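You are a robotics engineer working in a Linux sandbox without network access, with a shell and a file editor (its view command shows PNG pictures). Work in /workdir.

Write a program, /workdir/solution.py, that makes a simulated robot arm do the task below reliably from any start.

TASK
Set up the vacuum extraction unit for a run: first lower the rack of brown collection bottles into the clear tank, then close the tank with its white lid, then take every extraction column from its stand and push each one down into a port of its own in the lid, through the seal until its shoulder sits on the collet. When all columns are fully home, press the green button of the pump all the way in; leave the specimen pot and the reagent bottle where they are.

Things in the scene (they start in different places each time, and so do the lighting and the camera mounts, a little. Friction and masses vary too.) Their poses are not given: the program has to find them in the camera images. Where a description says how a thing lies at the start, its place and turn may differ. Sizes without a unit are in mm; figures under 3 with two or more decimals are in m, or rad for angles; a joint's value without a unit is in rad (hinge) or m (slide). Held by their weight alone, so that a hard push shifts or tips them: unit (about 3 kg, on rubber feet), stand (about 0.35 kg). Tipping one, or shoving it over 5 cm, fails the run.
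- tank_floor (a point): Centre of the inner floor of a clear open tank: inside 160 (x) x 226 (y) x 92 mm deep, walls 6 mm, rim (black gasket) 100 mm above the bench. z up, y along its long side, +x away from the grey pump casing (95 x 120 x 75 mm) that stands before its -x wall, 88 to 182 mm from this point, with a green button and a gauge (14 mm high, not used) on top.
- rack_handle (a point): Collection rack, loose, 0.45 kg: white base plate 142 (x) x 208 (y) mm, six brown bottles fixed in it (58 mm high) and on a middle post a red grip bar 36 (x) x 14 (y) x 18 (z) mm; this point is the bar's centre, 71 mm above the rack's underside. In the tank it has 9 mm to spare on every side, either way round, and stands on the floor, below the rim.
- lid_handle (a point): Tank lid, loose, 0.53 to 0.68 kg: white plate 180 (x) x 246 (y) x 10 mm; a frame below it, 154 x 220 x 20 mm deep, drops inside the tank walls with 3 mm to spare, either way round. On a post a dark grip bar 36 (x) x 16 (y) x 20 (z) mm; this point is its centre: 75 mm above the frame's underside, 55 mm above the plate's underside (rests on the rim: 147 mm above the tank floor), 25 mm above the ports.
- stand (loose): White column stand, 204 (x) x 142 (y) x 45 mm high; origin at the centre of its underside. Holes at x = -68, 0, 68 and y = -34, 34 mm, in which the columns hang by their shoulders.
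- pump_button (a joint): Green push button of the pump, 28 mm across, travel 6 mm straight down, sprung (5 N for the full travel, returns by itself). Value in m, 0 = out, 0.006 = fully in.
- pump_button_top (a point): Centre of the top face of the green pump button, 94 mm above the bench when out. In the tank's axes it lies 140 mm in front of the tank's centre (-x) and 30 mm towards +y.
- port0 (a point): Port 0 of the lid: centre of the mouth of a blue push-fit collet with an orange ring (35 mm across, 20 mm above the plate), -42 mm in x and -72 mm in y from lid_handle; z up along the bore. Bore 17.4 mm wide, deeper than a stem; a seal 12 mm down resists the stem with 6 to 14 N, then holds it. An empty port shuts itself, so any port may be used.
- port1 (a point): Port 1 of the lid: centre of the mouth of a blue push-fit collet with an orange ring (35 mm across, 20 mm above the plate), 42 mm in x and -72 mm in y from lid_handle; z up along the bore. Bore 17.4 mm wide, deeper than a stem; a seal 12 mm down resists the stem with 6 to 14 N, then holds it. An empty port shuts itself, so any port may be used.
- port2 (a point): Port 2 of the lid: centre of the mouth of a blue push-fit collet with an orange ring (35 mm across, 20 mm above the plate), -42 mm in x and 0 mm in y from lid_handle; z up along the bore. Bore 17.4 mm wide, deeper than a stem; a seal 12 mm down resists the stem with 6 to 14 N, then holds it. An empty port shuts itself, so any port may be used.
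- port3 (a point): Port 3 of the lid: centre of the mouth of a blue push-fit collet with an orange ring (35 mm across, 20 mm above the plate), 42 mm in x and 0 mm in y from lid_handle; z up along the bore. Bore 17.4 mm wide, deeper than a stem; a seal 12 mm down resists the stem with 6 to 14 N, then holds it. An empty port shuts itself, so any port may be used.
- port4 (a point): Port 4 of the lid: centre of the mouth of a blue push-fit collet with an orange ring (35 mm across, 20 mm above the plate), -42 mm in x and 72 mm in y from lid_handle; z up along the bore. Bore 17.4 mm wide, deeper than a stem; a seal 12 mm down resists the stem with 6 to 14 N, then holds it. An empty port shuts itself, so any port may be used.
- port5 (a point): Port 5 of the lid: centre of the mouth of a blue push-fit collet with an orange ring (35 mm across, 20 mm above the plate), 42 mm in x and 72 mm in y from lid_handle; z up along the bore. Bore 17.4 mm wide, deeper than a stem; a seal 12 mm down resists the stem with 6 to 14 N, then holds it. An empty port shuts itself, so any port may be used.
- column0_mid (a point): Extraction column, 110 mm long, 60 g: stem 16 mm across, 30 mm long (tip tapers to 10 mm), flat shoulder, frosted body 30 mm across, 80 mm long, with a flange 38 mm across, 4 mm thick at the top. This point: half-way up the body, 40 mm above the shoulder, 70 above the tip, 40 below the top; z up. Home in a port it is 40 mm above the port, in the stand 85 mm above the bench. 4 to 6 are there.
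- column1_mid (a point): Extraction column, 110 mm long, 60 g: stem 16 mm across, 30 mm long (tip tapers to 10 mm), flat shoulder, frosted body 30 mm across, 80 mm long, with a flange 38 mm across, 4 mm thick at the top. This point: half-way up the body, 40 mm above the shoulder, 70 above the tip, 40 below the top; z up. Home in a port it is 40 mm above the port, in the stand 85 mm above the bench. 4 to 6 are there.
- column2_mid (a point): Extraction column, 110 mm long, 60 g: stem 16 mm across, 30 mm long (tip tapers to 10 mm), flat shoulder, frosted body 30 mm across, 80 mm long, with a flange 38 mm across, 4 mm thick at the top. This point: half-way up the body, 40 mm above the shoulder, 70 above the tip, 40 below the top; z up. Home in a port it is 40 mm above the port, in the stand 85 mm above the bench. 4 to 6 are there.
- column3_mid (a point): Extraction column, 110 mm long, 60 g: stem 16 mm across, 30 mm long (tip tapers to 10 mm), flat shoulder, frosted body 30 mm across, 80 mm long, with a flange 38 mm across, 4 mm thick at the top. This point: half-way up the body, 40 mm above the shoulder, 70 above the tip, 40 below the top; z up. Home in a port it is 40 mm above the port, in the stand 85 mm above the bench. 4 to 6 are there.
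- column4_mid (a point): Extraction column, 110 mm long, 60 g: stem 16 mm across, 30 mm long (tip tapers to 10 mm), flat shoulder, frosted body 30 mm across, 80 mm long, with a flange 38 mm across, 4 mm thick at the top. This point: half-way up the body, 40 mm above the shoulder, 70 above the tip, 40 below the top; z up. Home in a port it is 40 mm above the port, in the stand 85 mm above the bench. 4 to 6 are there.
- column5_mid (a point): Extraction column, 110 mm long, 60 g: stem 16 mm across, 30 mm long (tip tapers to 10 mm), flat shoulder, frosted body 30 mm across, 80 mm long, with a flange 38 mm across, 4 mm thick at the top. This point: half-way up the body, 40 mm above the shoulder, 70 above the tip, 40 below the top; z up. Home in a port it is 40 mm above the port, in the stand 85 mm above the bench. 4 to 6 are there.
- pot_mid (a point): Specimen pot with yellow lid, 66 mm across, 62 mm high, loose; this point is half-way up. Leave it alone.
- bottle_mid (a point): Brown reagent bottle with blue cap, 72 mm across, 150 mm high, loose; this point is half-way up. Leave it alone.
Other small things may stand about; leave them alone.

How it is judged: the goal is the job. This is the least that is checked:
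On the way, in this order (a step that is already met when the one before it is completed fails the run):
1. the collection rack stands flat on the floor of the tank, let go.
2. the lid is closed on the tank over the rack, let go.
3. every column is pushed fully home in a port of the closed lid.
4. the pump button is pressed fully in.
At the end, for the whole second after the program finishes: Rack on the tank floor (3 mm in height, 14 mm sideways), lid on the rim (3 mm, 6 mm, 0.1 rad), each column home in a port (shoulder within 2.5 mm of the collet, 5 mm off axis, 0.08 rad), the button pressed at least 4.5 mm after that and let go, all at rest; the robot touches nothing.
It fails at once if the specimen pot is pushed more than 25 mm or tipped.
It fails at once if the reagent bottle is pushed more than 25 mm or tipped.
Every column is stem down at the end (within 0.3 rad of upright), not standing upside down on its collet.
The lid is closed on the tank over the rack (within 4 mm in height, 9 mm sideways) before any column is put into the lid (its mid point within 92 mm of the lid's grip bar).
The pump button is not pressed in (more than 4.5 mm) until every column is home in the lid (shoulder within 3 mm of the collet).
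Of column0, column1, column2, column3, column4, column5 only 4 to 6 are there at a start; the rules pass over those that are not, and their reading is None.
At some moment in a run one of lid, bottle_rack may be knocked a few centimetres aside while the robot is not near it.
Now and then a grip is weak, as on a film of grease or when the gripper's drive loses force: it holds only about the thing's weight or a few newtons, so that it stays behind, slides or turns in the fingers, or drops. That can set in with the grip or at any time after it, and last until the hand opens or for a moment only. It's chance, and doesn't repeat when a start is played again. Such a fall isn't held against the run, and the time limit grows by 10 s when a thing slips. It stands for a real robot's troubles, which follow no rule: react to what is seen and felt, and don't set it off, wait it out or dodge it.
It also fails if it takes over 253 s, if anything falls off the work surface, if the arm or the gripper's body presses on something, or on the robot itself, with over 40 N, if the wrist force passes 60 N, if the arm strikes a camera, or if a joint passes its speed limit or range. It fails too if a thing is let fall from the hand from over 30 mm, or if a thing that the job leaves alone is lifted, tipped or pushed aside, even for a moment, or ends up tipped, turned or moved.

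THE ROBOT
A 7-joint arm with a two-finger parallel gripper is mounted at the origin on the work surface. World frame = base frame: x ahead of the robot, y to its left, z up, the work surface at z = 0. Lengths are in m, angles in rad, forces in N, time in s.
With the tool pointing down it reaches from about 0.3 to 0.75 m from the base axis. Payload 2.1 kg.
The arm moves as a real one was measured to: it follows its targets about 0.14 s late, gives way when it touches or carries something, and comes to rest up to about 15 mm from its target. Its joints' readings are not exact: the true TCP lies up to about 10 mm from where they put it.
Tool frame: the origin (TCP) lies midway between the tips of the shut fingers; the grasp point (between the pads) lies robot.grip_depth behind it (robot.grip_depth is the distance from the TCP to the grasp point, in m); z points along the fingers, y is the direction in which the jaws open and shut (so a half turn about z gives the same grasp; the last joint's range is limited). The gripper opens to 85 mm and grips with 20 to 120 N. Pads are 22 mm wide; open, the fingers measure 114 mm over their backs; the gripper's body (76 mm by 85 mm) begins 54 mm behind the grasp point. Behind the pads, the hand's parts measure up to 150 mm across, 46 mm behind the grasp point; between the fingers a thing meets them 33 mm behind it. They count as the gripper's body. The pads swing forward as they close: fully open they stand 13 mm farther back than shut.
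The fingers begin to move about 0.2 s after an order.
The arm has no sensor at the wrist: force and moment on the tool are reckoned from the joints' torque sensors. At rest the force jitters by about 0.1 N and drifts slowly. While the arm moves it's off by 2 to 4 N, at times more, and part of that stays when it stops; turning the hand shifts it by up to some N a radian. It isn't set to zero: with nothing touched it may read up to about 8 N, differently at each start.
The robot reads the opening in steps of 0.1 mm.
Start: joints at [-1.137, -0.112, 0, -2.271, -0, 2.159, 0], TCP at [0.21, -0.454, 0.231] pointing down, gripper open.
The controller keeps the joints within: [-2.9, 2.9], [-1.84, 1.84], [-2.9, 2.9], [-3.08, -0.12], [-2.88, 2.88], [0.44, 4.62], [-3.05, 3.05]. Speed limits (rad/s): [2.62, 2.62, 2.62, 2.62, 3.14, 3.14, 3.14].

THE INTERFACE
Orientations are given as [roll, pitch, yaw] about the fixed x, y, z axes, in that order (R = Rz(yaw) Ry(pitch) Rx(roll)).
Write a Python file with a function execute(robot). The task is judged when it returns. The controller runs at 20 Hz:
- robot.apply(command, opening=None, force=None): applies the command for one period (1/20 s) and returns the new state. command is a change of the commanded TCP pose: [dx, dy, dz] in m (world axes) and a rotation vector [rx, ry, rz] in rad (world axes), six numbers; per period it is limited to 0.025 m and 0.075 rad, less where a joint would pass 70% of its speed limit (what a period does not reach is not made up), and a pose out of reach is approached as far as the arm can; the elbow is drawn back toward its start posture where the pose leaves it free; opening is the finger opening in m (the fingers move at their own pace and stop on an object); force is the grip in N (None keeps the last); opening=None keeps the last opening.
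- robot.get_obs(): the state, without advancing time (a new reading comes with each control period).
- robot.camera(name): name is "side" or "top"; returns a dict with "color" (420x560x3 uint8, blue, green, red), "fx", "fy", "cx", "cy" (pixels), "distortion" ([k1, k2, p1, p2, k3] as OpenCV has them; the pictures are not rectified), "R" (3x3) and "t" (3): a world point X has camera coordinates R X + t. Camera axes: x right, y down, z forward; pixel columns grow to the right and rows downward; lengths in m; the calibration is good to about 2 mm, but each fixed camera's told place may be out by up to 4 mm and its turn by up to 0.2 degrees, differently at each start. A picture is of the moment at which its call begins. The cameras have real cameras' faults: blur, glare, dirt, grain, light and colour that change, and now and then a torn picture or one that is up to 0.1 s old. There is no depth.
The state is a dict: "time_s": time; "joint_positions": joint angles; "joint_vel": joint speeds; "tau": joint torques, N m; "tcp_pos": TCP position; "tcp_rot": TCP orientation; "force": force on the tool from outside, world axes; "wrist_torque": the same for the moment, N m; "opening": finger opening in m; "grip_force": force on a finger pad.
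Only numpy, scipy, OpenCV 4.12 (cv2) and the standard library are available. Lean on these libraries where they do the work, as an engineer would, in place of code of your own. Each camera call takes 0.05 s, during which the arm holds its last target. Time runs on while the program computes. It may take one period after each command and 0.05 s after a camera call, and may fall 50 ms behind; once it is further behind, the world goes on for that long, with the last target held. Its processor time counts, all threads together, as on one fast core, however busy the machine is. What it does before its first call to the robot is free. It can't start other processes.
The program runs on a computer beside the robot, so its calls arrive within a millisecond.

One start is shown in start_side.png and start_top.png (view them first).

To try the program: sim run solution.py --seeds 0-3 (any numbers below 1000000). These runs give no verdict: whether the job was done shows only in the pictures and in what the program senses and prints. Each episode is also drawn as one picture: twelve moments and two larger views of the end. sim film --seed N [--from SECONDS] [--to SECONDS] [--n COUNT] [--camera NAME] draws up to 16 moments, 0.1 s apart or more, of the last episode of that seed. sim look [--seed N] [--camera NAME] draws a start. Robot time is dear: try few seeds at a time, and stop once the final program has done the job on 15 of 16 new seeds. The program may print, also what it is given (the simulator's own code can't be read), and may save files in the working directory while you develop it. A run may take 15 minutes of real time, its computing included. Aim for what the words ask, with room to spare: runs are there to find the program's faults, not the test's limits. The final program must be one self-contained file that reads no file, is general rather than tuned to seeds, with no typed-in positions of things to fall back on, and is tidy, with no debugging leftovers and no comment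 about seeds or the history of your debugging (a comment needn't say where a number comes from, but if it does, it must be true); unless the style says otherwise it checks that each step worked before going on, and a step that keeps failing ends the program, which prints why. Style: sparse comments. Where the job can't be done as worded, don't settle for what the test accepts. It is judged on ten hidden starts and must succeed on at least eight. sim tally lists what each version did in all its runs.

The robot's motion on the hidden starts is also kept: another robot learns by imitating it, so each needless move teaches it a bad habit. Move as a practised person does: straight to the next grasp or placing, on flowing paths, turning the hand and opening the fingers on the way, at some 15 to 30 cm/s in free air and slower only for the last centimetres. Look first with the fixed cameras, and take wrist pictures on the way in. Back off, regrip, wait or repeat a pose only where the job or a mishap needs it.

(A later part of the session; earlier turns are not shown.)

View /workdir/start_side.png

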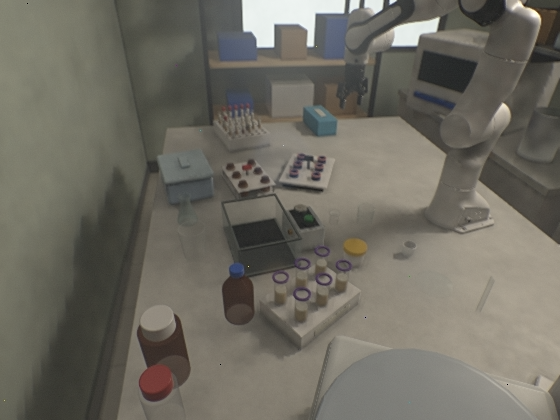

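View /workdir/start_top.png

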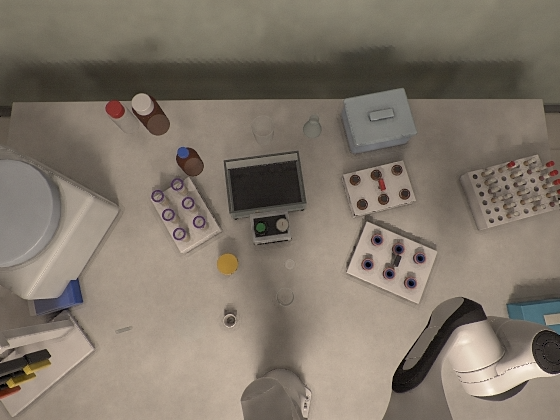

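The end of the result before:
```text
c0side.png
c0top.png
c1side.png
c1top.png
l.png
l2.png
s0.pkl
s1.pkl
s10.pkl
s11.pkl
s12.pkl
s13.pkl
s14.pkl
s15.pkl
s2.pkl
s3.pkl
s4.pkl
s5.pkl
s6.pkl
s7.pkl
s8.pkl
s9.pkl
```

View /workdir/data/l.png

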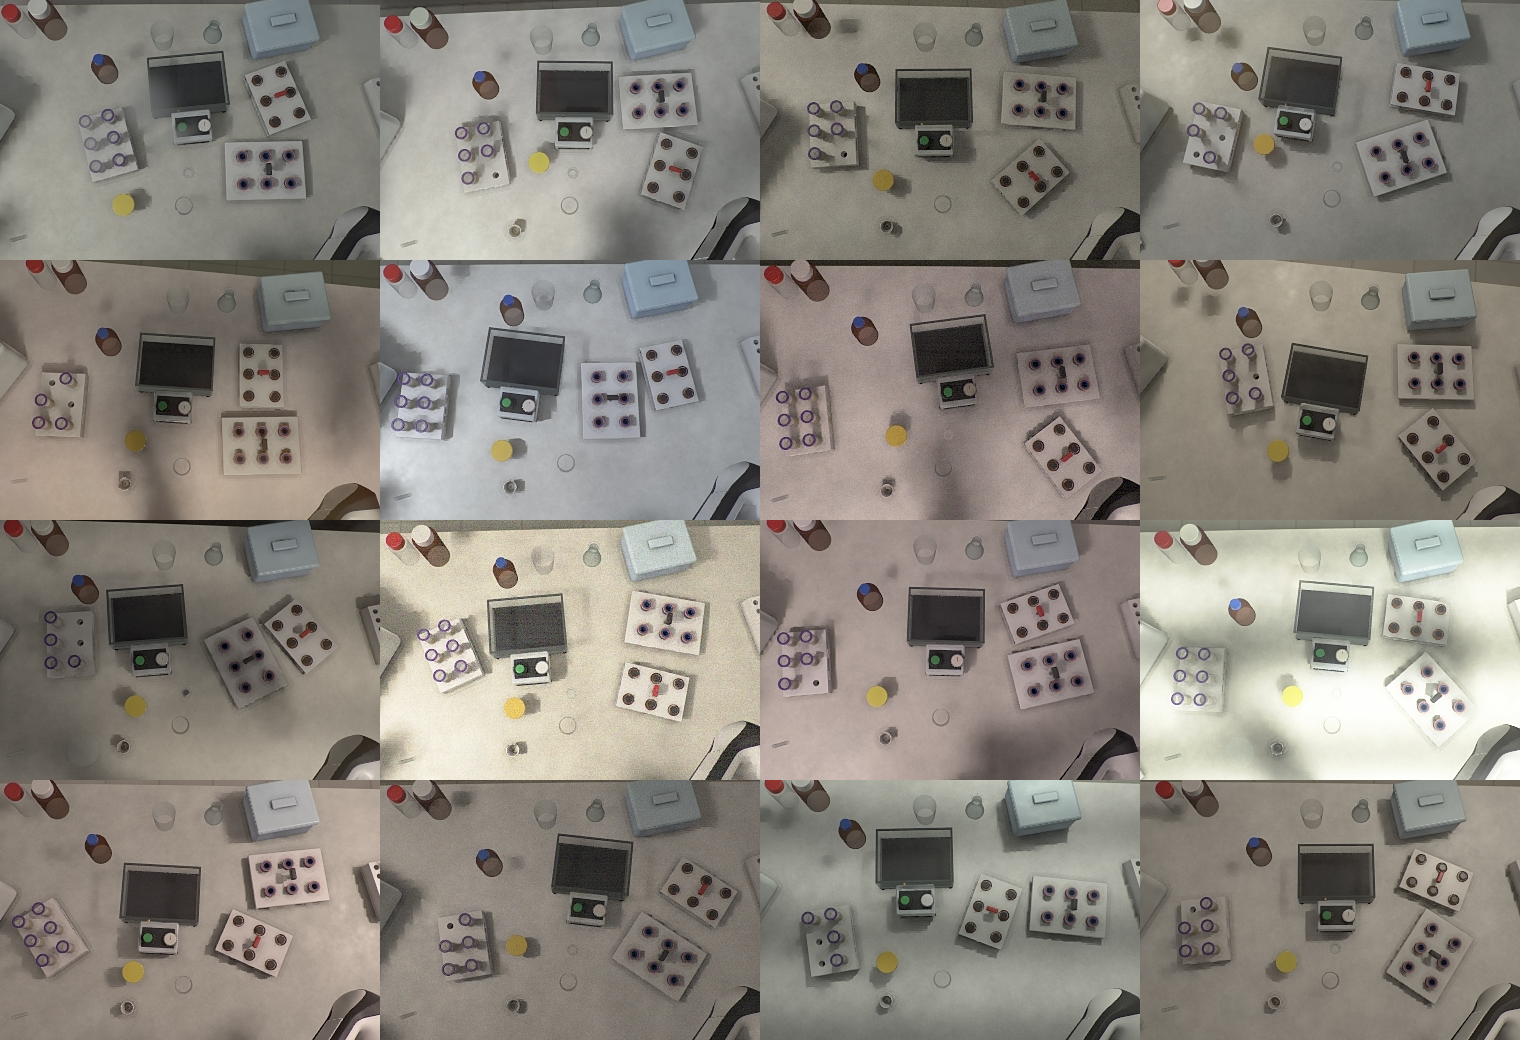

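```bash
cd /workdir; cat > dev/v2.py <<'E'
import pickle,cv2,numpy as np
def crop(c,X,h,f):
    K=np.array([[c['fx'],0,c['cx']],[0,c['fy'],c['cy']],[0,0,1]])
    u=cv2.projectPoints(np.array([X],float),cv2.Rodrigues(c['R'])[0],c['t'],K,c['distortion'])[0].ravel().astype(int)
    return cv2.resize(c['color'][u[1]-h:u[1]+h,u[0]-h:u[0]+h],None,fx=f,fy=f,interpolation=cv2.INTER_CUBIC)
rows=[]
for s in (1,4,11):
    d=pickle.load(open(f'data/s{s}.pkl','rb'))
    rows.append(np.hstack([crop(d['top'][0],[.47,-.3,.05],75,3),crop(d['side'][0],[.47,-.25,.05],75,3),crop(d['side'][0],[.47,.3,.08],75,3)]))
    a=np.array([c['color'] for c in d['top']],float); print(a.mean((1,2)).round(1).tolist(), a[:,250:300,250:300].std(0).mean())
cv2.imwrite('data/l.png',np.vstack(rows))
E
python3 dev/v2.py
```

View /workdir/data/l.png

```text
[[125.9, 130.6, 129.9], [125.9, 130.6, 129.9], [125.9, 130.6, 129.9], [125.9, 130.6, 129.9], [125.9, 130.6, 129.9], [125.9, 130.6, 129.9]] 0.6737238272614144
[[98.1, 109.6, 118.6], [98.2, 109.6, 118.7], [98.8, 110.3, 119.4], [99.2, 110.8, 119.9], [98.9, 110.5, 119.5], [98.2, 109.7, 118.8]] 4.131593867876652
[[179.7, 191.0, 189.9], [177.2, 188.7, 187.5], [175.0, 186.6, 185.4], [175.9, 187.4, 186.3], [178.8, 190.1, 189.0], [180.0, 191.2, 190.1]] 13.705809953348508
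```

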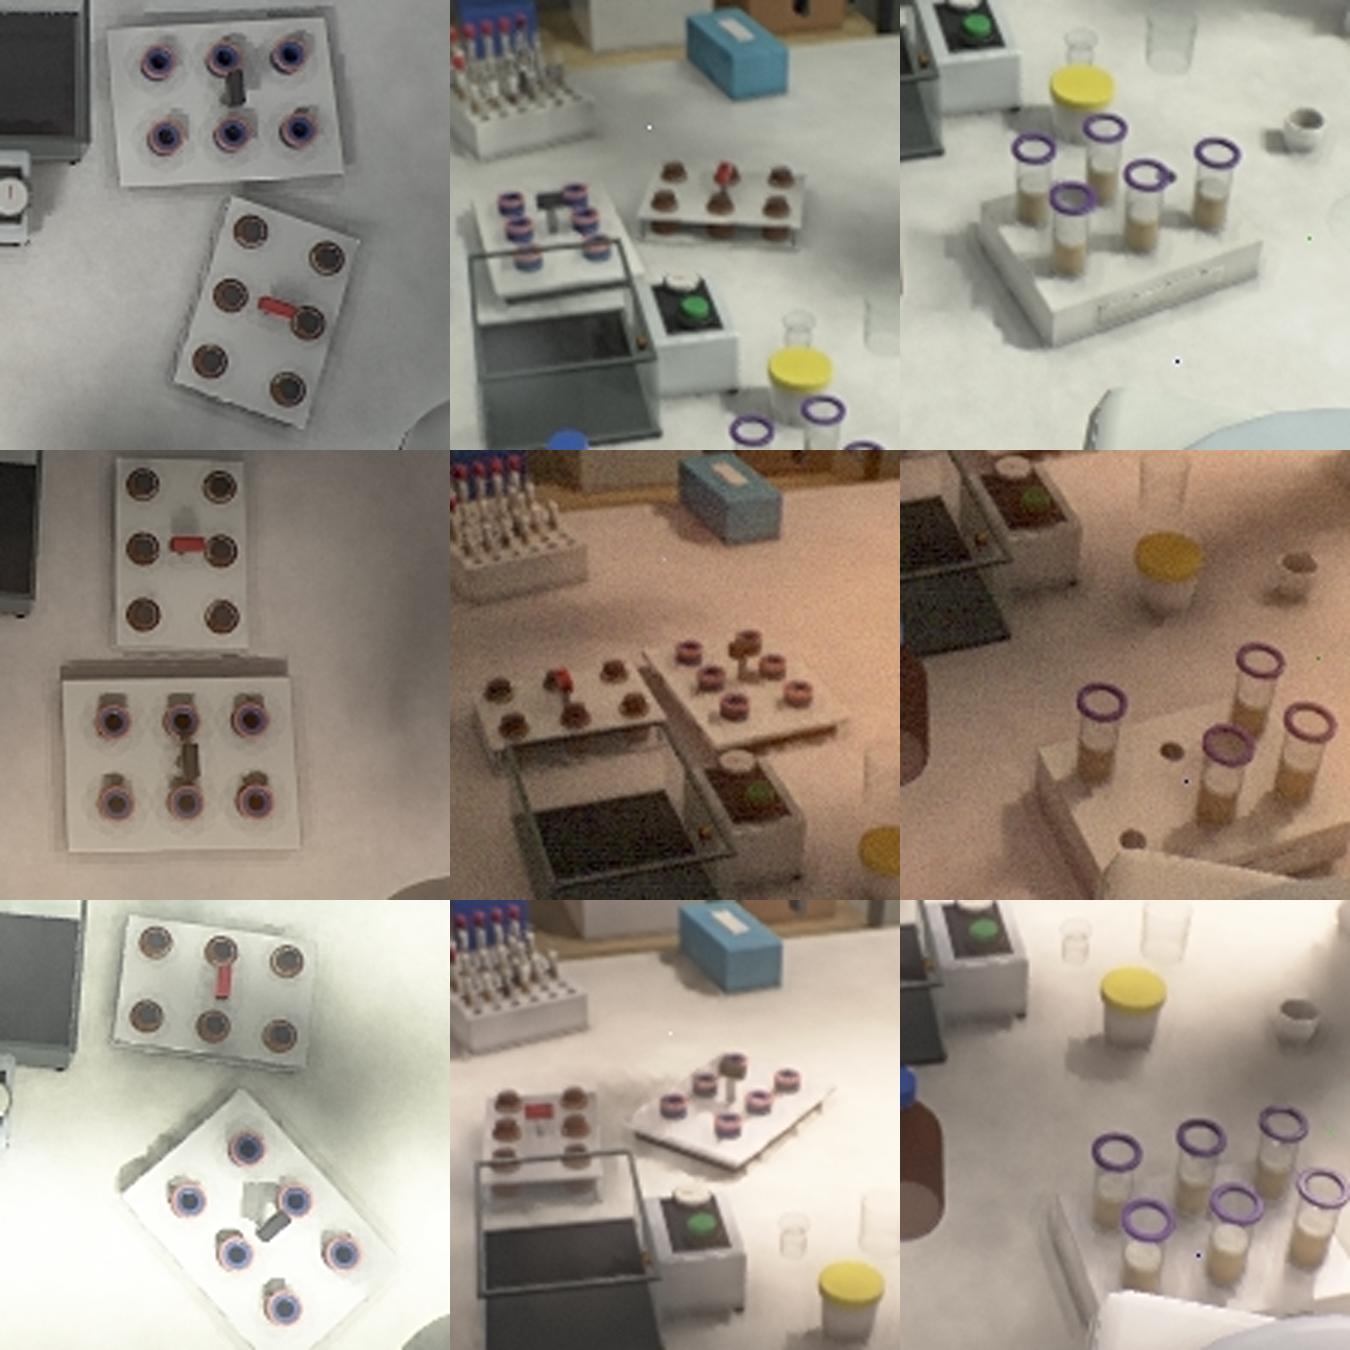

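```bash
cd /workdir; cat > dev/v3.py <<'E'
import pickle,cv2,numpy as np
from scipy import ndimage as ni
def Kof(c): return np.array([[c['fx'],0,c['cx']],[0,c['fy'],c['cy']],[0,0,1]])
def ortho(c,im,z,x0,y0,s,nx,ny):
    H=np.c_[c['R'][:,1]*s,c['R'][:,0]*s,c['R']@[x0,y0,z]+c['t']]
    m=cv2.initUndistortRectifyMap(Kof(c),c['distortion'],np.linalg.inv(H),np.eye(3),(ny,nx),cv2.CV_32FC1)
    return cv2.remap(im,*m,cv2.INTER_CUBIC)
def proj(c,X): return cv2.projectPoints(np.array(X,float).reshape(-1,3),cv2.Rodrigues(c['R'])[0],c['t'],Kof(c),c['distortion'])[0].reshape(-1,2)
G=np.array([[x,y] for y in(-.072,0,.072) for x in(-.042,.042)])
out={}
for s in range(16):
    d=pickle.load(open(f'data/s{s}.pkl','rb'))
    c=d['top'][0];im=np.mean([k['color'] for k in d['top']],0).astype(np.float32)
    o=ortho(c,im,.052,.15,-.6,.003,230,400)
    L=np.log(o.mean(2).clip(1)+10)
    r=cv2.GaussianBlur(cv2.morphologyEx(L,cv2.MORPH_BLACKHAT,np.ones((17,17))),(0,0),2.5)
    pk=np.argwhere((r==ni.maximum_filter(r,9))&(r>.25))*.003+[.15,-.6]
    hyp=[]
    for a in pk:
        for b in pk:
            v=b-a
            if abs(np.hypot(*v)-.1667)<.012:
                th=np.arctan2(v[1],v[0])-np.arctan2(.144,.084);R=np.array([[np.cos(th),-np.sin(th)],[np.sin(th),np.cos(th)]])
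                P=G@R.T+(a+b)/2
                D=np.linalg.norm(P[:,None]-pk,axis=2)
                if D.min(1).max()<.01:
                    Q=pk[D.argmin(1)]
                    hyp.append((D.min(1).mean(),Q,th))
    hyp.sort(key=lambda h:h[0]);res=[]
    for h in hyp:
        if all(np.linalg.norm(h[1].mean(0)-k[1].mean(0))>.1 for k in res): res.append(h)
    for h in res:
        Q=h[1];ij=np.round((Q-[.15,-.6])/.003).astype(int)
        col=np.mean([o[i-4:i+5,j-4:j+5].mean((0,1)) for i,j in ij],0)/np.median(o,(0,1))
        print(s,Q.mean(0).round(3),round(h[2],2),np.linalg.norm(Q[::2]-Q[1::2],axis=1).mean().round(4),(np.linalg.norm(Q[:2]-Q[4:],axis=1).mean()/2).round(4),col.round(2))
        out[s,'lid' if col[0]>col[2] else 'rack']=Q
rows=[]
for s in (0,1,5,10,12):
    d=pickle.load(open(f'data/s{s}.pkl','rb'));row=[]
    for kind,z in(('lid',.045),('rack',.05)):
        for n in('top','side'):
            im=np.mean([k['color'] for k in d[n]],0).astype(np.float32)
            u=proj(d[n][0],np.c_[out[s,kind],np.full(6,z)])
            for p in u[[0,5]]:
                M=np.array([[1/8,0,p[0]-11],[0,1/8,p[1]-11]])
                row.append(cv2.warpAffine(im,M,(176,176),flags=cv2.INTER_LANCZOS4|cv2.WARP_INVERSE_MAP))
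    rows.append(np.hstack(row))
cv2.imwrite('data/l.png',np.vstack(rows)*1.2)
E
python3 dev/v3.py 2>&1 | grep -v WARN
```

View /workdir/data/l.png

```text
0 [ 0.4   -0.267] 0.02 0.083 0.072 [0.52 0.38 0.41]
0 [ 0.631 -0.316] 1.94 0.0832 0.0729 [0.37 0.37 0.43]
1 [ 0.382 -0.335] -1.97 0.0847 0.0716 [0.35 0.36 0.42]
1 [ 0.611 -0.313] -3.13 0.082 0.0713 [0.47 0.36 0.4 ]
2 [ 0.637 -0.33 ] -0.06 0.0842 0.0721 [0.42 0.3  0.32]
2 [ 0.386 -0.292] 0.73 0.0843 0.0728 [0.29 0.32 0.37]
3 [ 0.646 -0.316] -0.16 0.0853 0.0728 [0.36 0.38 0.45]
3 [ 0.426 -0.237] 0.33 0.0838 0.0714 [0.48 0.36 0.4 ]
4 [ 0.602 -0.244] 1.64 0.0842 0.0729 [0.36 0.4  0.47]
4 [ 0.378 -0.258] -3.03 0.0805 0.0709 [0.56 0.54 0.65]
5 [ 0.486 -0.159] 1.59 0.083 0.0713 [0.48 0.36 0.41]
5 [ 0.564 -0.352] -1.37 0.0828 0.0725 [0.35 0.36 0.41]
6 [ 0.328 -0.385] -4.06 0.0836 0.0728 [0.36 0.38 0.44]
6 [ 0.584 -0.385] 0.14 0.0836 0.0719 [0.37 0.27 0.29]
7 [ 0.626 -0.344] 0.1 0.0833 0.0716 [0.44 0.33 0.36]
7 [ 0.379 -0.362] -3.95 0.0863 0.0721 [0.32 0.34 0.39]
8 [ 0.584 -0.398] -0.88 0.0859 0.0724 [0.4  0.45 0.54]
8 [ 0.494 -0.222] -1.08 0.081 0.0725 [0.38 0.28 0.32]
9 [ 0.619 -0.344] -0.21 0.0838 0.0719 [0.51 0.38 0.4 ]
9 [ 0.393 -0.286] -3.41 0.0842 0.0724 [0.42 0.42 0.46]
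10 [ 0.632 -0.323] 0.37 0.0845 0.0722 [0.37 0.37 0.43]
10 [ 0.437 -0.366] 0.25 0.0832 0.072 [0.48 0.36 0.38]
11 [ 0.624 -0.297] -0.14 0.0839 0.0729 [0.46 0.46 0.49]
11 [ 0.366 -0.334] -0.88 0.0844 0.0714 [0.68 0.57 0.59]
12 [ 0.421 -0.23 ] -0.43 0.0846 0.0725 [0.46 0.47 0.55]
12 [ 0.635 -0.356] 0.11 0.0825 0.071 [0.61 0.48 0.54]
13 [ 0.372 -0.304] -0.61 0.0835 0.0712 [0.44 0.34 0.36]
13 [ 0.574 -0.44 ] -3.76 0.0869 0.0722 [0.34 0.35 0.4 ]
14 [ 0.526 -0.416] -3.22 0.0833 0.0722 [0.52 0.43 0.45]
14 [ 0.501 -0.16 ] 1.23 0.0854 0.0716 [0.4  0.42 0.46]
15 [ 0.374 -0.33 ] -2.15 0.0849 0.0716 [0.48 0.39 0.44]
15 [ 0.61  -0.349] -3.54 0.0834 0.0736 [0.66 0.69 0.74]
```

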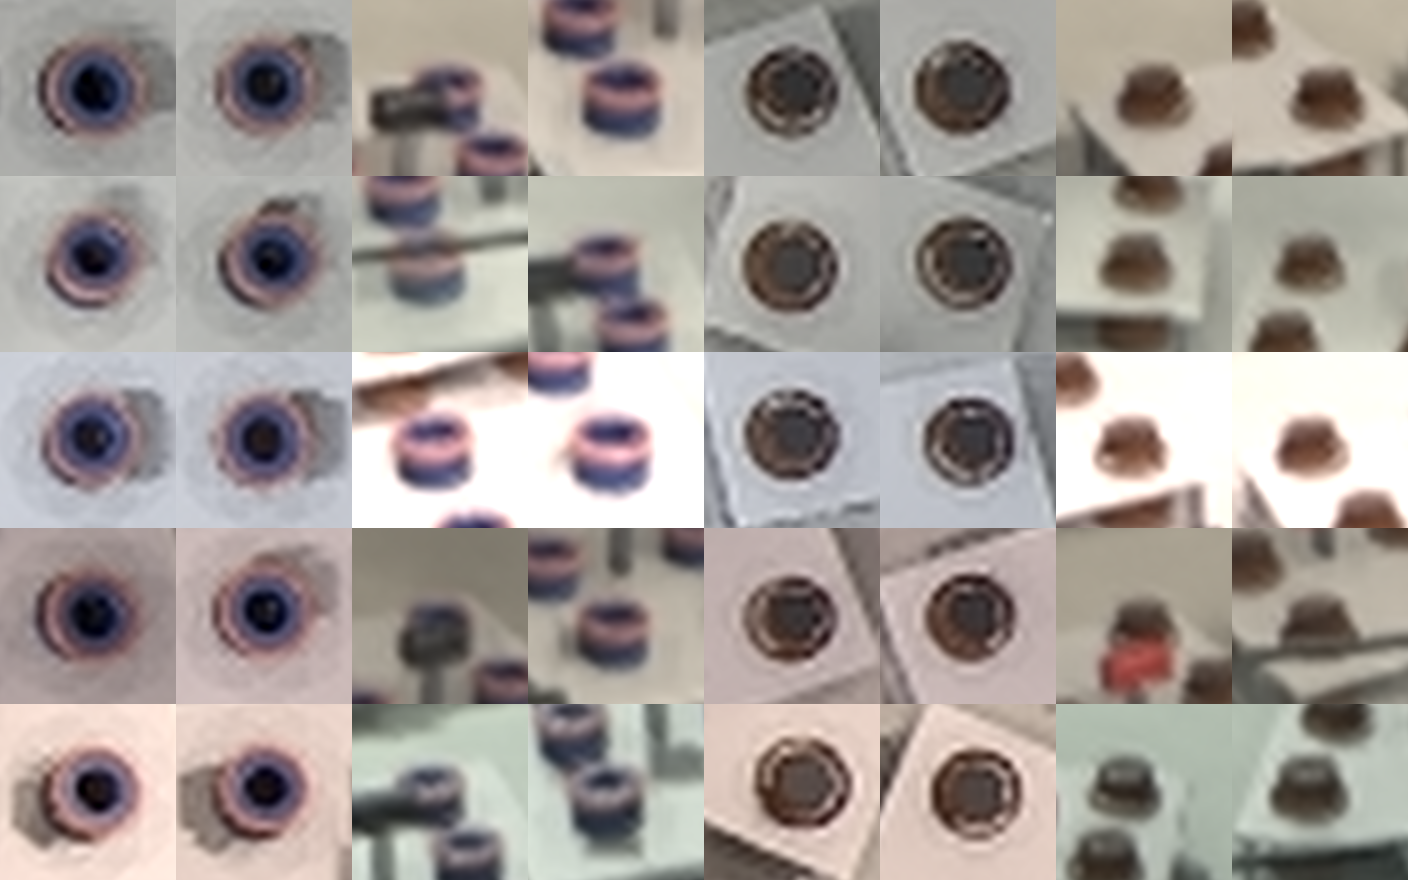

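```bash
cd /workdir; cat > dev/v2.py <<'E'
import pickle,cv2,numpy as np
def crop(d,X,h,f):
    c=d[0];im=np.mean([k['color'] for k in d],0).astype(np.uint8)
    K=np.array([[c['fx'],0,c['cx']],[0,c['fy'],c['cy']],[0,0,1]])
    u=cv2.projectPoints(np.array([X],float),cv2.Rodrigues(c['R'])[0],c['t'],K,c['distortion'])[0].ravel().astype(int)
    return cv2.resize(im[u[1]-h:u[1]+h,u[0]-h:u[0]+h],None,fx=f,fy=f,interpolation=cv2.INTER_CUBIC)
rows=[]
for s in (2,5,8):
    d=pickle.load(open(f'data/s{s}.pkl','rb'))
    rows.append(np.hstack([crop(d['top'],[.55,.08,.05],58,4),crop(d['side'],[.55,.08,.05],58,4),crop(d['top'],[.5,.35,.12],58,4)]))
cv2.imwrite('data/l.png',np.vstack(rows))
E
python3 dev/v2.py
```

View /workdir/data/l.png

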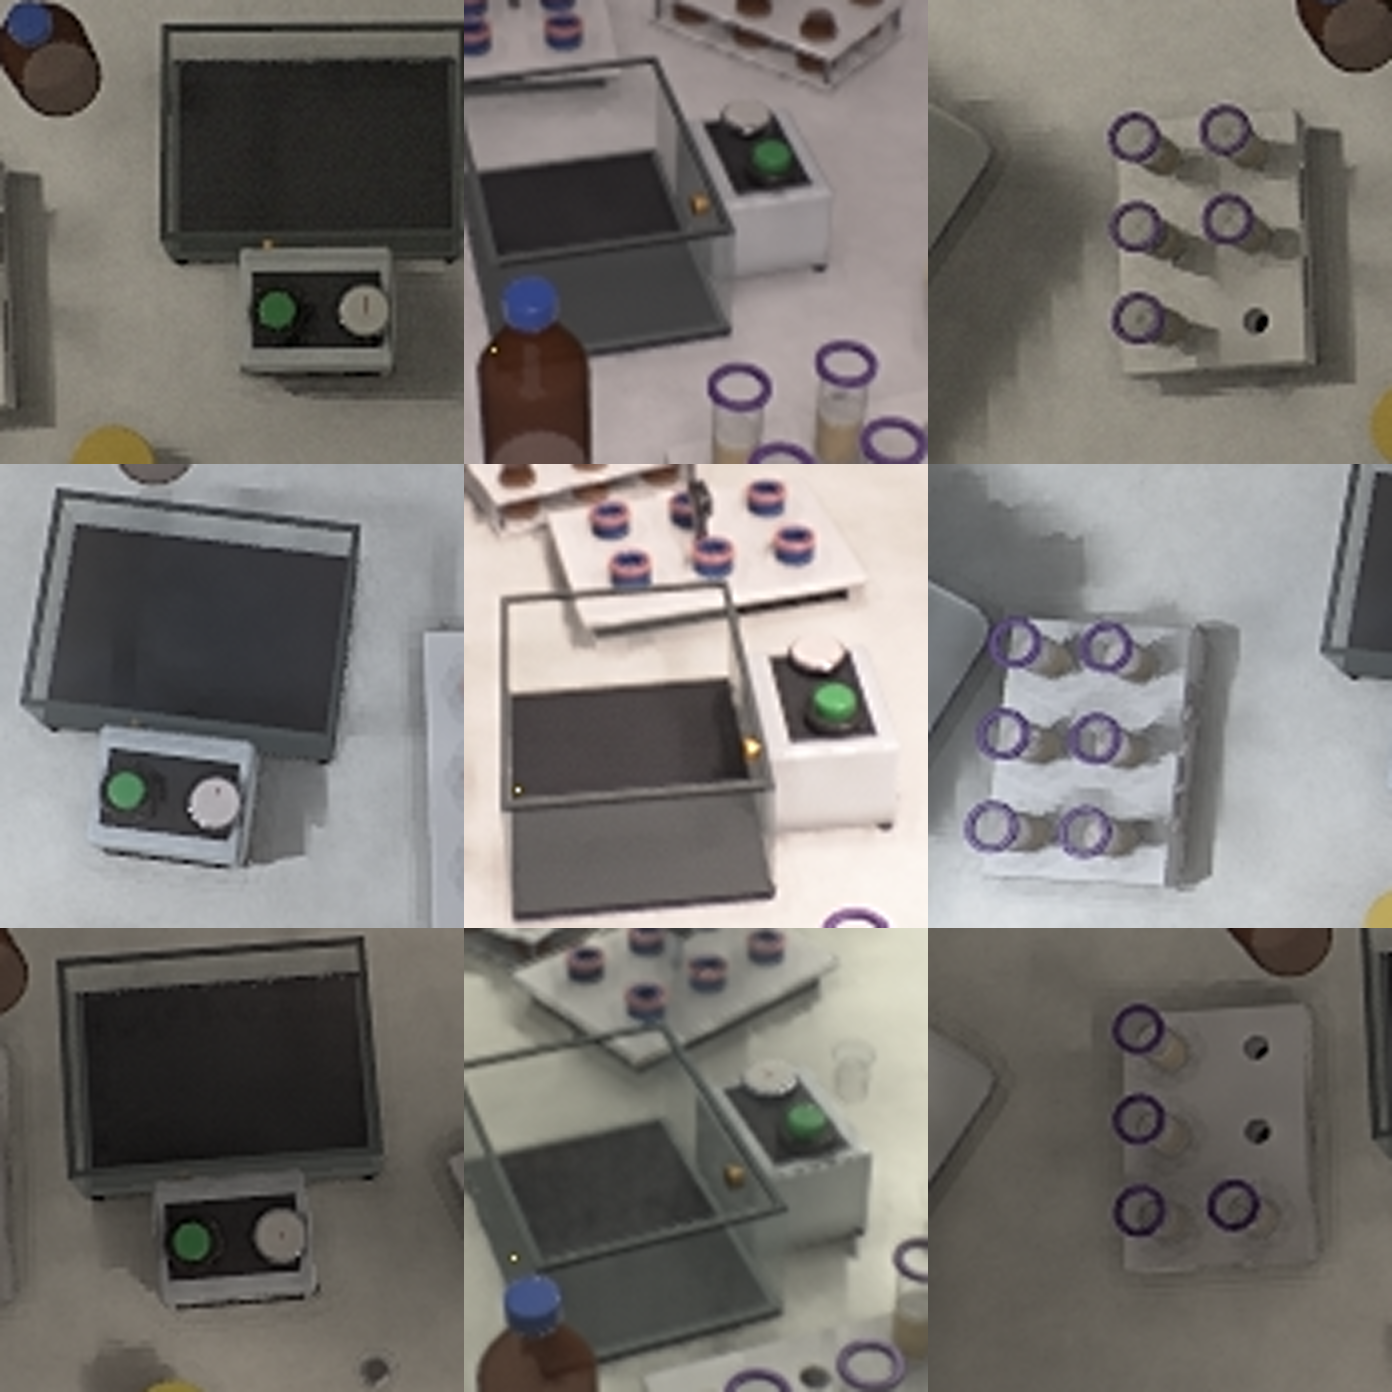

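```bash
cd /workdir; cat > dev/per.py <<'E'
import cv2
import numpy as np
from scipy import ndimage
from scipy.spatial.transform import Rotation

cv2.setNumThreads(1)

GRID = np.array([[x, y, 0] for y in (-.072, 0, .072) for x in (-.042, .042)])
BUTTON = np.array([-.14, .03, .094])
RIM = np.array([[-.083, -.116, .099], [.083, -.116, .099], [.083, .116, .099], [-.083, .116, .099]])
ZOOM = 3
CIRCLE = np.array([[np.cos(a), np.sin(a), 0] for a in np.linspace(0, 2 * np.pi, 24, endpoint=False)])
MIXED = np.array([[.33, .33, .33], [0, -1.5, 1.5], [1.5, -1.5, 0]], np.float32)
PURPLE = np.array([[.6, -1., .4], [.06, .06, .06]], np.float32)
GREEN = np.array([[-.5, 1., -.5]], np.float32)
SPRITES = {
    'port': (MIXED, [(-20, -9, 16.5, (.42, .27, .25)), (-9, -3, 17.5, (.55, .55, .85)),
                     (-3, 0, 14, (.5, .3, .27)), (0, 0, 8.7, (.15, .1, .1))]),
    'bottle': (MIXED, [(-17, -12, 17, (.2, .26, .38)), (-12, -8, 15, (.22, .28, .4)),
                       (-8, 0, 11, (.2, .24, .33)), (0, 0, 9, (.3, .3, .3))]),
    'flange': (PURPLE, [(-2, 2, 19, (.6, .3, .45)), (2, 2, 13, (1, 1, 1))]),
    'button': (GREEN, [(-8, 0, 14, (.4, .7, .3))]),
}


def rot(v):
    return cv2.Rodrigues(np.asarray(v, float))[0]


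def rotz(a):
    c, s = np.cos(a), np.sin(a)
    return np.array([[c, -s, 0], [s, c, 0], [0, 0, 1]])


class View:
    def __init__(self, name, shot, image=None):
        self.name = name
        self.R0, self.t0 = shot['R'], shot['t']
        self.K = np.array([[shot['fx'], 0, shot['cx']], [0, shot['fy'], shot['cy']], [0, 0, 1]])
        self.dist = np.asarray(shot['distortion'], float)
        image = (shot['color'] if image is None else image).astype(np.float32)
        self.image = image / np.median(image[140:340:8, 150:420:8], (0, 1)).clip(1)
        self.correct(np.zeros(6))

    def pose(self, error):
        R = rot(error[3:]) @ self.R0
        return R, R @ (self.R0.T @ self.t0 - error[:3])

    def correct(self, error):
        self.R, self.t = self.pose(error)

    def project(self, X, error=None):
        R, t = (self.R, self.t) if error is None else self.pose(error)
        c = np.atleast_2d(X) @ R.T + t
        x, y = c[:, 0] / c[:, 2], c[:, 1] / c[:, 2]
        k1, k2, p1, p2, k3 = self.dist
        r = x * x + y * y
        f = 1 + r * (k1 + r * (k2 + r * k3))
        u = x * f + 2 * p1 * x * y + p2 * (r + 2 * x * x)
        v = y * f + 2 * p2 * x * y + p1 * (r + 2 * y * y)
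        return np.stack([u * self.K[0, 0] + self.K[0, 2], v * self.K[1, 1] + self.K[1, 2]], 1)

    def on_plane(self, uv, z):
        ray = np.append(cv2.undistortPoints(np.float64([[uv]]), self.K, self.dist).ravel(), 1) @ self.R
        eye = -self.R.T @ self.t
        return eye + ray * (z - eye[2]) / ray[2]

    def plan(self, z, corner, step, shape):
        H = np.c_[self.R[:, 1] * step, self.R[:, 0] * step, self.R @ [*corner, z] + self.t]
        maps = cv2.initUndistortRectifyMap(self.K, self.dist, np.linalg.inv(H), np.eye(3), shape[::-1], cv2.CV_32FC1)
        return cv2.remap(self.image, *maps, cv2.INTER_LINEAR, borderMode=cv2.BORDER_REPLICATE)

    def sprite(self, kind, X, R):
        mix, layers = SPRITES[kind]
        u = self.project(np.vstack([X, X + 1e-3 * R.T]))
        J = (u[1:] - u[0]) * ZOOM
        hulls = [np.vstack([CIRCLE * r + [0, 0, z0], CIRCLE * r + [0, 0, z1]]) @ J for z0, z1, r, _ in layers]
        lo = np.floor(np.vstack(hulls).min(0)) - 2 * ZOOM
        size = (np.ceil(np.vstack(hulls).max(0)) + 2 * ZOOM - lo + 1).astype(int)
        art = np.full((size[1], size[0], 3), 200, np.uint8)
        for hull, layer in zip(hulls, layers):
            poly = cv2.convexHull(np.round((hull - lo) * 16).astype(np.int32))
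            cv2.fillConvexPoly(art, poly, [200 * c for c in layer[3]], cv2.LINE_AA, 4)
        art = cv2.GaussianBlur(art.astype(np.float32) / 200, (0, 0), .7 * ZOOM)
        return cv2.transform(art, mix), u[0], lo

    def match(self, kind, X, reach, R=np.eye(3)):
        art, uv, lo = self.sprite(kind, X, R)
        n = int(np.ceil(reach * ZOOM)) + 1
        start = uv + (lo - n) / ZOOM
        M = np.array([[1 / ZOOM, 0, start[0]], [0, 1 / ZOOM, start[1]]])
        patch = cv2.warpAffine(self.image, M, (art.shape[1] + 2 * n, art.shape[0] + 2 * n),
                               flags=cv2.INTER_LINEAR | cv2.WARP_INVERSE_MAP, borderMode=cv2.BORDER_REPLICATE)
        score = cv2.matchTemplate(cv2.transform(patch, SPRITES[kind][0]), art, cv2.TM_CCOEFF_NORMED)
        _, best, _, (j, i) = cv2.minMaxLoc(score)
        if not (0 < i < 2 * n and 0 < j < 2 * n):
            return uv, 0.
        return uv + (np.array([vertex(score[i], j), vertex(score[:, j], i)]) - n) / ZOOM, best


def vertex(y, i):
    return i + (y[i - 1] - y[i + 1]) / (2 * (y[i - 1] - 2 * y[i] + y[i + 1]) - 1e-12)


CORNER, STEP, SHAPE = np.array([.12, -.66]), .003, (240, 440)


def peaks(response, size, floor):
    top = (response == cv2.dilate(response, np.ones((size, size), np.uint8))) & (response > floor)
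    return np.argwhere(top)


def fit_plane_pose(model, found):
    a, b = model[:, :2] - model[:, :2].mean(0), found[:, :2] - found[:, :2].mean(0)
    yaw = np.arctan2((a[:, 0] * b[:, 1] - a[:, 1] * b[:, 0]).sum(), (a * b).sum())
    return np.array([*(found[:, :2].mean(0) - rotz(yaw)[:2, :2] @ model[:, :2].mean(0)), yaw])


def find_grid(view, kind, z):
    level = np.log(view.plan(z - .004, CORNER, STEP, SHAPE).mean(2) + .08)
    blobs = cv2.GaussianBlur(cv2.morphologyEx(level, cv2.MORPH_BLACKHAT, np.ones((17, 17), np.uint8)), (0, 0), 2.5)
    spots = peaks(blobs, 9, .15) * STEP + CORNER
    apart = np.linalg.norm(spots[:, None] - spots, axis=2)
    diagonal = GRID[5] - GRID[0]
    tried, best = [], (0, None)
    for i, j in np.argwhere(np.triu(abs(apart - np.linalg.norm(diagonal)) < .01)):
        d = spots[j] - spots[i]
        for lean in (1, -1):
            yaw = np.arctan2(d[1], d[0]) - np.arctan2(diagonal[1], lean * diagonal[0])
            points = GRID @ rotz(yaw).T + [*(spots[i] + spots[j]) / 2, z]
            near = np.linalg.norm(points[:, None, :2] - spots, axis=2).min(1) < .009
            if near.sum() < 4 or any(np.linalg.norm(points.mean(0) - c) < .01 for c in tried):
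                continue
            tried.append(points.mean(0))
            hits = [view.match(kind, X, 3) for X in points]
            score = np.array([h[1] for h in hits])
            rival = [view.match('port' if kind == 'bottle' else 'bottle', X, 3)[1] for X in points]
            good = score > .6
            if good.sum() >= 4 and score.sum() > max(best[0], sum(rival)):
                found = np.array([view.on_plane(h[0], z) for h in hits])
                best = score.sum(), fit_plane_pose(GRID[good], found[good]), score.round(2), np.round(rival,2)
    return best


def find_flanges(view, z):
    purple = cv2.transform(view.plan(z, CORNER, STEP, SHAPE), PURPLE[:1])
    r = np.hypot(*np.mgrid[-9:10, -9:10]) * STEP
    ring = np.exp(-((r - .0165) / .0035) ** 2).astype(np.float32)
    score = cv2.matchTemplate(purple, ring, cv2.TM_CCOEFF_NORMED)
    found = []
    for p in (peaks(score, 11, .45) + 9) * STEP + CORNER:
        uv, s = view.match('flange', np.append(p, z), 2)
        if s > .3:
            found.append((view.on_plane(uv, z), s))
    return found


def find_tank(view):
    plan = view.plan(BUTTON[2], CORNER, STEP, SHAPE)
    green = cv2.GaussianBlur(plan[..., 1] - np.maximum(plan[..., 0], plan[..., 2]), (0, 0), 2.5)
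    p = np.array(np.unravel_index(green.argmax(), green.shape)) * STEP + CORNER
    uv, s = view.match('button', np.append(p, BUTTON[2]), 3)
    button = view.on_plane(uv, BUTTON[2])
    level = np.log(view.image.mean(2) + .08)
    ridge = cv2.GaussianBlur(cv2.morphologyEx(level, cv2.MORPH_BLACKHAT, np.ones((5, 5), np.uint8)), (0, 0), 1)
    line = np.vstack([np.linspace(a, b, 20) for a, b in zip(RIM, np.roll(RIM, 1, 0))]) - BUTTON
    yaws = np.arange(-np.pi, np.pi, .01)
    uv = view.project(np.vstack([line @ rotz(a).T for a in yaws]) + button)
    score = ndimage.map_coordinates(ridge, uv.T[::-1], order=1).reshape(len(yaws), -1).mean(1)
    yaw = yaws[score.argmax()]
    return np.array([*(button - rotz(yaw) @ BUTTON)[:2], yaw]), s, score.max(), green.max()
E
cat > dev/t1.py <<'E'
import pickle,time
exec(open('dev/per.py').read())
np.set_printoptions(precision=3,suppress=True,linewidth=200)
for s in range(16):
    d=pickle.load(open(f'data/s{s}.pkl','rb'))
    t=time.time()
    v=View('top',d['top'][0]);w=View('side',d['side'][0])
    r=find_grid(v,'bottle',.058);l=find_grid(v,'port',.05);f=find_flanges(v,.123);k=find_tank(v)
    print(s,round(time.time()-t,2),'\n rack',*r,'\n lid',*l,'\n fl',[(x[:2].round(2).tolist(),round(q,2)) for x,q in f],'\n tank',k)
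E
python3 dev/t1.py
```

```text
0 0.24 
 rack 5.559245586395264 [ 0.632 -0.317 -1.218] [0.97 0.94 0.97 0.81 0.96 0.91] [0.86 0.83 0.84 0.74 0.87 0.82] 
 lid 5.384439289569855 [ 0.401 -0.268 -3.132] [0.91 0.92 0.86 0.92 0.86 0.91] [0.79 0.79 0.73 0.79 0.7  0.76] 
 fl [([0.41, 0.24], 0.77), ([0.43, 0.17], 0.81), ([0.47, 0.25], 0.76), ([0.49, 0.19], 0.81), ([0.54, 0.27], 0.82), ([0.56, 0.21], 0.85)] 
 tank (array([ 0.671, -0.029,  0.088]), 0.9560714960098267, np.float32(0.22570658), np.float32(0.09510056))
1 0.21 
 rack 5.555609047412872 [ 0.383 -0.337 -1.96 ] [0.97 0.96 0.97 0.76 0.95 0.95] [0.87 0.88 0.86 0.68 0.86 0.87] 
 lid 5.316737532615662 [ 0.613 -0.315 -3.127] [0.94 0.93 0.73 0.9  0.91 0.91] [0.8  0.82 0.61 0.76 0.75 0.76] 
 fl [([0.38, 0.28], 0.83), ([0.45, 0.29], 0.84), ([0.46, 0.23], 0.88), ([0.51, 0.3], 0.84), ([0.53, 0.24], 0.88), ([0.55, -0.3], 0.31), ([0.55, -0.36], 0.33), ([0.63, -0.3], 0.31), ([0.63, -0.23], 0.34), ([0.63, -0.36], 0.34)] 
 tank (array([ 0.649, -0.043, -0.062]), 0.9729341268539429, np.float32(0.2707859), np.float32(0.19805236))
2 0.29 
 rack 5.408921480178833 [ 0.385 -0.294 -2.424] [0.97 0.93 0.88 0.77 0.95 0.91] [0.88 0.83 0.78 0.68 0.87 0.82] 
 lid 5.349770784378052 [ 0.637 -0.332 -0.068] [0.91 0.92 0.91 0.79 0.91 0.91] [0.76 0.78 0.77 0.67 0.78 0.77] 
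 fl [([0.16, -0.33], 0.45), ([0.18, 0.13], 0.42), ([0.23, 0.38], 0.44), ([0.44, 0.36], 0.79), ([0.49, 0.18], 0.31), ([0.5, 0.37], 0.77), ([0.51, 0.3], 0.81), ([0.56, -0.02], 0.45), ([0.57, -0.37], 0.39), ([0.57, 0.38], 0.8), ([0.58, -0.31], 0.35), ([0.58, 0.31], 0.75), ([0.58, -0.24], 0.3), ([0.59, -0.49], 0.4), ([0.65, -0.38], 0.34), ([0.65, -0.31], 0.32)] 
 tank (array([0.628, 0.018, 0.028]), 0.9690399765968323, np.float32(0.3417483), np.float32(0.19993998))
3 0.18 
 rack 5.607726037502289 [ 0.648 -0.318 -0.155] [0.96 0.96 0.95 0.82 0.97 0.96] [0.85 0.85 0.81 0.72 0.84 0.84] 
 lid 5.180395781993866 [ 0.425 -0.238 -2.807] [0.89 0.89 0.79 0.84 0.89 0.88] [0.8  0.78 0.66 0.68 0.77 0.74] 
 fl [([0.39, -0.44], 0.37), ([0.41, 0.34], 0.82), ([0.48, 0.4], 0.82), ([0.54, 0.32], 0.71), ([0.55, 0.39], 0.79)] 
 tank (array([ 0.66 ,  0.085, -0.132]), 0.9716610312461853, np.float32(0.23815064), np.float32(0.2308593))
4 0.25 
 rack 5.641151666641235 [ 0.603 -0.246 -1.504] [0.97 0.96 0.97 0.84 0.95 0.95] [0.84 0.85 0.84 0.74 0.85 0.87] 
 lid 4.849110841751099 [ 0.378 -0.26  -3.033] [0.84 0.83 0.8  0.77 0.83 0.79] [0.76 0.76 0.74 0.71 0.75 0.72] 
 fl [([0.33, -0.18], 0.32), ([0.34, -0.25], 0.31), ([0.35, -0.31], 0.34), ([0.38, 0.42], 0.88), ([0.38, 0.35], 0.88), ([0.41, -0.17], 0.31), ([0.42, -0.31], 0.33), ([0.44, 0.42], 0.88), ([0.51, 0.36], 0.83)] 
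 tank (array([0.606, 0.033, 0.028]), 0.9670650362968445, np.float32(0.21764226), np.float32(0.15019187))
5 0.16 
 rack 5.590674459934235 [ 0.565 -0.353 -1.377] [0.97 0.95 0.96 0.81 0.96 0.94] [0.88 0.85 0.85 0.75 0.87 0.85] 
 lid 5.313366174697876 [ 0.486 -0.161 -1.561] [0.9  0.9  0.86 0.84 0.91 0.9 ] [0.78 0.77 0.73 0.75 0.79 0.78] 
 fl [([0.4, 0.4], 0.78), ([0.41, 0.47], 0.83), ([0.47, 0.4], 0.82), ([0.48, 0.47], 0.79), ([0.54, 0.39], 0.85), ([0.54, 0.46], 0.76)] 
 tank (array([ 0.607,  0.11 , -0.152]), 0.9714235067367554, np.float32(0.2439373), np.float32(0.19561274))
6 0.59 
 rack 5.406976997852325 [ 0.327 -0.388 -0.924] [0.95 0.92 0.94 0.7  0.96 0.93] [0.87 0.84 0.83 0.63 0.86 0.84] 
 lid 5.4390904903411865 [ 0.585 -0.386 -3.009] [0.95 0.94 0.8  0.88 0.94 0.92] [0.83 0.79 0.66 0.76 0.8  0.77] 
 fl [([0.28, -0.23], 0.4), ([0.36, 0.44], 0.89), ([0.37, 0.37], 0.88), ([0.42, 0.45], 0.87), ([0.43, 0.38], 0.87), ([0.49, 0.46], 0.89), ([0.5, 0.39], 0.88), ([0.52, -0.3], 0.35), ([0.54, -0.43], 0.35), ([0.55, -0.54], 0.41), ([0.6, -0.29], 0.33), ([0.61, -0.36], 0.34), ([0.62, -0.42], 0.36), ([0.65, -0.51], 0.44), ([0.71, -0.58], 0.47), ([0.72, 0.24], 0.38), ([0.76, 0.14], 0.42)] 
 tank (array([ 0.66 , -0.04 ,  0.148]), 0.9761756062507629, np.float32(0.31084245), np.float32(0.18790187))
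7 0.27 
 rack 5.411394715309143 [ 0.381 -0.364 -0.796] [0.93 0.93 0.93 0.73 0.95 0.94] [0.81 0.83 0.79 0.66 0.82 0.84] 
 lid 5.2212095856666565 [ 0.626 -0.347 -3.049] [0.89 0.9  0.79 0.87 0.89 0.89] [0.79 0.78 0.66 0.71 0.76 0.76] 
 fl [([0.45, 0.27], 0.84), ([0.48, 0.2], 0.8), ([0.52, 0.29], 0.81), ([0.57, -0.39], 0.31), ([0.58, 0.31], 0.81), ([0.6, 0.24], 0.79), ([0.65, -0.39], 0.32)] 
 tank (array([ 0.556,  0.005, -0.062]), 0.9751880764961243, np.float32(0.2937714), np.float32(0.2153518))
8 0.22 
 rack 5.451218366622925 [ 0.584 -0.402 -0.874] [0.95 0.96 0.93 0.73 0.93 0.95] [0.8  0.82 0.76 0.65 0.79 0.82] 
 lid 5.481953263282776 [ 0.494 -0.222 -1.097] [0.95 0.92 0.94 0.83 0.93 0.92] [0.87 0.81 0.82 0.74 0.77 0.81] 
 fl [([0.46, 0.36], 0.89), ([0.47, 0.3], 0.88), ([0.53, 0.37], 0.88), ([0.6, 0.38], 0.89)] 
 tank (array([0.624, 0.094, 0.108]), 0.9739442467689514, np.float32(0.29222935), np.float32(0.19834962))
9 0.3 
 rack 5.643485069274902 [ 0.394 -0.287 -0.268] [0.95 0.94 0.95 0.88 0.97 0.96] [0.86 0.85 0.83 0.77 0.86 0.85] 
 lid 5.303265631198883 [ 0.62  -0.346 -0.208] [0.92 0.89 0.9  0.78 0.92 0.9 ] [0.77 0.74 0.76 0.66 0.81 0.76] 
 fl [([0.19, -0.04], 0.45), ([0.29, -0.04], 0.31), ([0.4, 0.2], 0.43), ([0.45, 0.36], 0.84), ([0.48, -0.12], 0.41), ([0.48, 0.3], 0.82), ([0.51, 0.39], 0.84), ([0.54, 0.32], 0.8), ([0.55, -0.38], 0.32), ([0.58, 0.41], 0.84), ([0.6, 0.35], 0.83), ([0.62, -0.4], 0.34), ([0.63, -0.15], 0.54), ([0.64, -0.33], 0.32), ([0.65, -0.27], 0.34)] 
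 tank (array([0.611, 0.104, 0.058]), 0.9728115200996399, np.float32(0.28002062), np.float32(0.1979858))
10 0.18 
 rack 5.559923231601715 [ 0.632 -0.324 -2.783] [0.97 0.98 0.77 0.97 0.93 0.95] [0.87 0.87 0.67 0.86 0.83 0.86] 
 lid 5.394242763519287 [ 0.438 -0.368 -2.899] [0.91 0.9  0.85 0.88 0.91 0.95] [0.77 0.76 0.72 0.75 0.75 0.81] 
 fl [([0.21, -0.18], 0.41), ([0.38, 0.45], 0.9), ([0.41, -0.42], 0.33), ([0.45, 0.45], 0.9), ([0.45, -0.27], 0.3), ([0.46, 0.39], 0.88), ([0.48, -0.4], 0.33), ([0.52, 0.46], 0.89), ([0.52, 0.39], 0.85)] 
 tank (array([ 0.607, -0.026, -0.002]), 0.9767243266105652, np.float32(0.2551887), np.float32(0.18198662))
11 0.19 
 rack 5.602499961853027 [ 0.623 -0.299 -0.16 ] [0.96 0.94 0.95 0.81 0.97 0.96] [0.88 0.87 0.86 0.74 0.86 0.87] 
 lid 5.016355514526367 [ 0.368 -0.335 -0.873] [0.85 0.9  0.76 0.73 0.87 0.91] [0.72 0.78 0.72 0.6  0.76 0.84] 
 fl [([0.36, 0.37], 0.8), ([0.37, 0.44], 0.84), ([0.43, 0.37], 0.87), ([0.43, 0.44], 0.86), ([0.5, 0.37], 0.88), ([0.5, 0.43], 0.86)] 
 tank (array([ 0.642, -0.028, -0.102]), 0.9684029817581177, np.float32(0.17973992), np.float32(0.09888221))
12 0.41 
 rack 5.506500065326691 [ 0.422 -0.236 -0.418] [0.93 0.95 0.87 0.84 0.96 0.95] [0.82 0.85 0.74 0.76 0.83 0.85] 
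 lid 4.92687326669693 [ 0.636 -0.357 -3.027] [0.87 0.85 0.71 0.85 0.81 0.85] [0.76 0.73 0.6  0.74 0.71 0.74] 
 fl [([0.36, 0.39], 0.87), ([0.4, 0.34], 0.89), ([0.42, 0.43], 0.9), ([0.46, 0.38], 0.88), ([0.47, 0.47], 0.88), ([0.51, 0.41], 0.89), ([0.57, 0.05], 0.35), ([0.57, -0.27], 0.31), ([0.65, -0.26], 0.31), ([0.66, -0.39], 0.32)] 
 tank (array([ 0.57 ,  0.056, -0.052]), 0.9761921167373657, np.float32(0.2555601), np.float32(0.22272356))
13 0.34 
 rack 5.4746997356414795 [ 0.575 -0.442 -0.61 ] [0.95 0.93 0.93 0.76 0.96 0.95] [0.85 0.85 0.82 0.7  0.87 0.86] 
 lid 5.2740514278411865 [ 0.371 -0.306 -0.6  ] [0.91 0.91 0.85 0.79 0.9  0.92] [0.77 0.76 0.72 0.64 0.75 0.79] 
 fl [([0.19, 0.27], 0.45), ([0.29, 0.13], 0.39), ([0.3, -0.32], 0.36), ([0.34, 0.33], 0.78), ([0.35, 0.27], 0.81), ([0.36, -0.36], 0.35), ([0.4, 0.34], 0.76), ([0.41, 0.28], 0.76), ([0.48, 0.29], 0.83), ([0.78, 0.1], 0.38), ([0.78, 0.43], 0.46)] 
 tank (array([ 0.653, -0.096, -0.132]), 0.9649643898010254, np.float32(0.29056504), np.float32(0.18599436))
14 0.33 
 rack 5.568167209625244 [ 0.503 -0.163 -1.911] [0.96 0.96 0.93 0.82 0.94 0.95] [0.86 0.87 0.82 0.74 0.85 0.85] 
 lid 4.967277884483337 [ 0.525 -0.418 -0.084] [0.87 0.84 0.83 0.75 0.85 0.83] [0.74 0.74 0.71 0.61 0.73 0.72] 
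 fl [([0.34, 0.29], 0.89), ([0.41, 0.3], 0.85), ([0.46, 0.39], 0.81), ([0.47, -0.45], 0.35), ([0.47, 0.32], 0.81), ([0.47, -0.39], 0.31), ([0.48, -0.32], 0.32), ([0.55, -0.46], 0.35), ([0.55, -0.39], 0.31), ([0.56, -0.33], 0.32)] 
 tank (array([0.666, 0.08 , 0.038]), 0.9704004526138306, np.float32(0.28493816), np.float32(0.23895505))
15 0.26 
 rack 5.276010870933533 [ 0.616 -0.357 -0.396] [0.91 0.89 0.88 0.77 0.91 0.91] [0.75 0.75 0.68 0.62 0.73 0.75] 
 lid 4.975080907344818 [ 0.372 -0.33  -2.145] [0.86 0.85 0.83 0.75 0.81 0.88] [0.73 0.75 0.73 0.63 0.72 0.77] 
 fl [([0.29, -0.3], 0.32), ([0.37, 0.41], 0.9), ([0.38, 0.35], 0.89), ([0.39, -0.27], 0.31), ([0.4, -0.38], 0.3), ([0.44, 0.42], 0.89), ([0.45, 0.35], 0.88), ([0.44, -0.31], 0.32), ([0.51, 0.36], 0.84)] 
 tank (array([ 0.627, -0.028,  0.018]), 0.9753822088241577, np.float32(0.30300036), np.float32(0.18198656))
```

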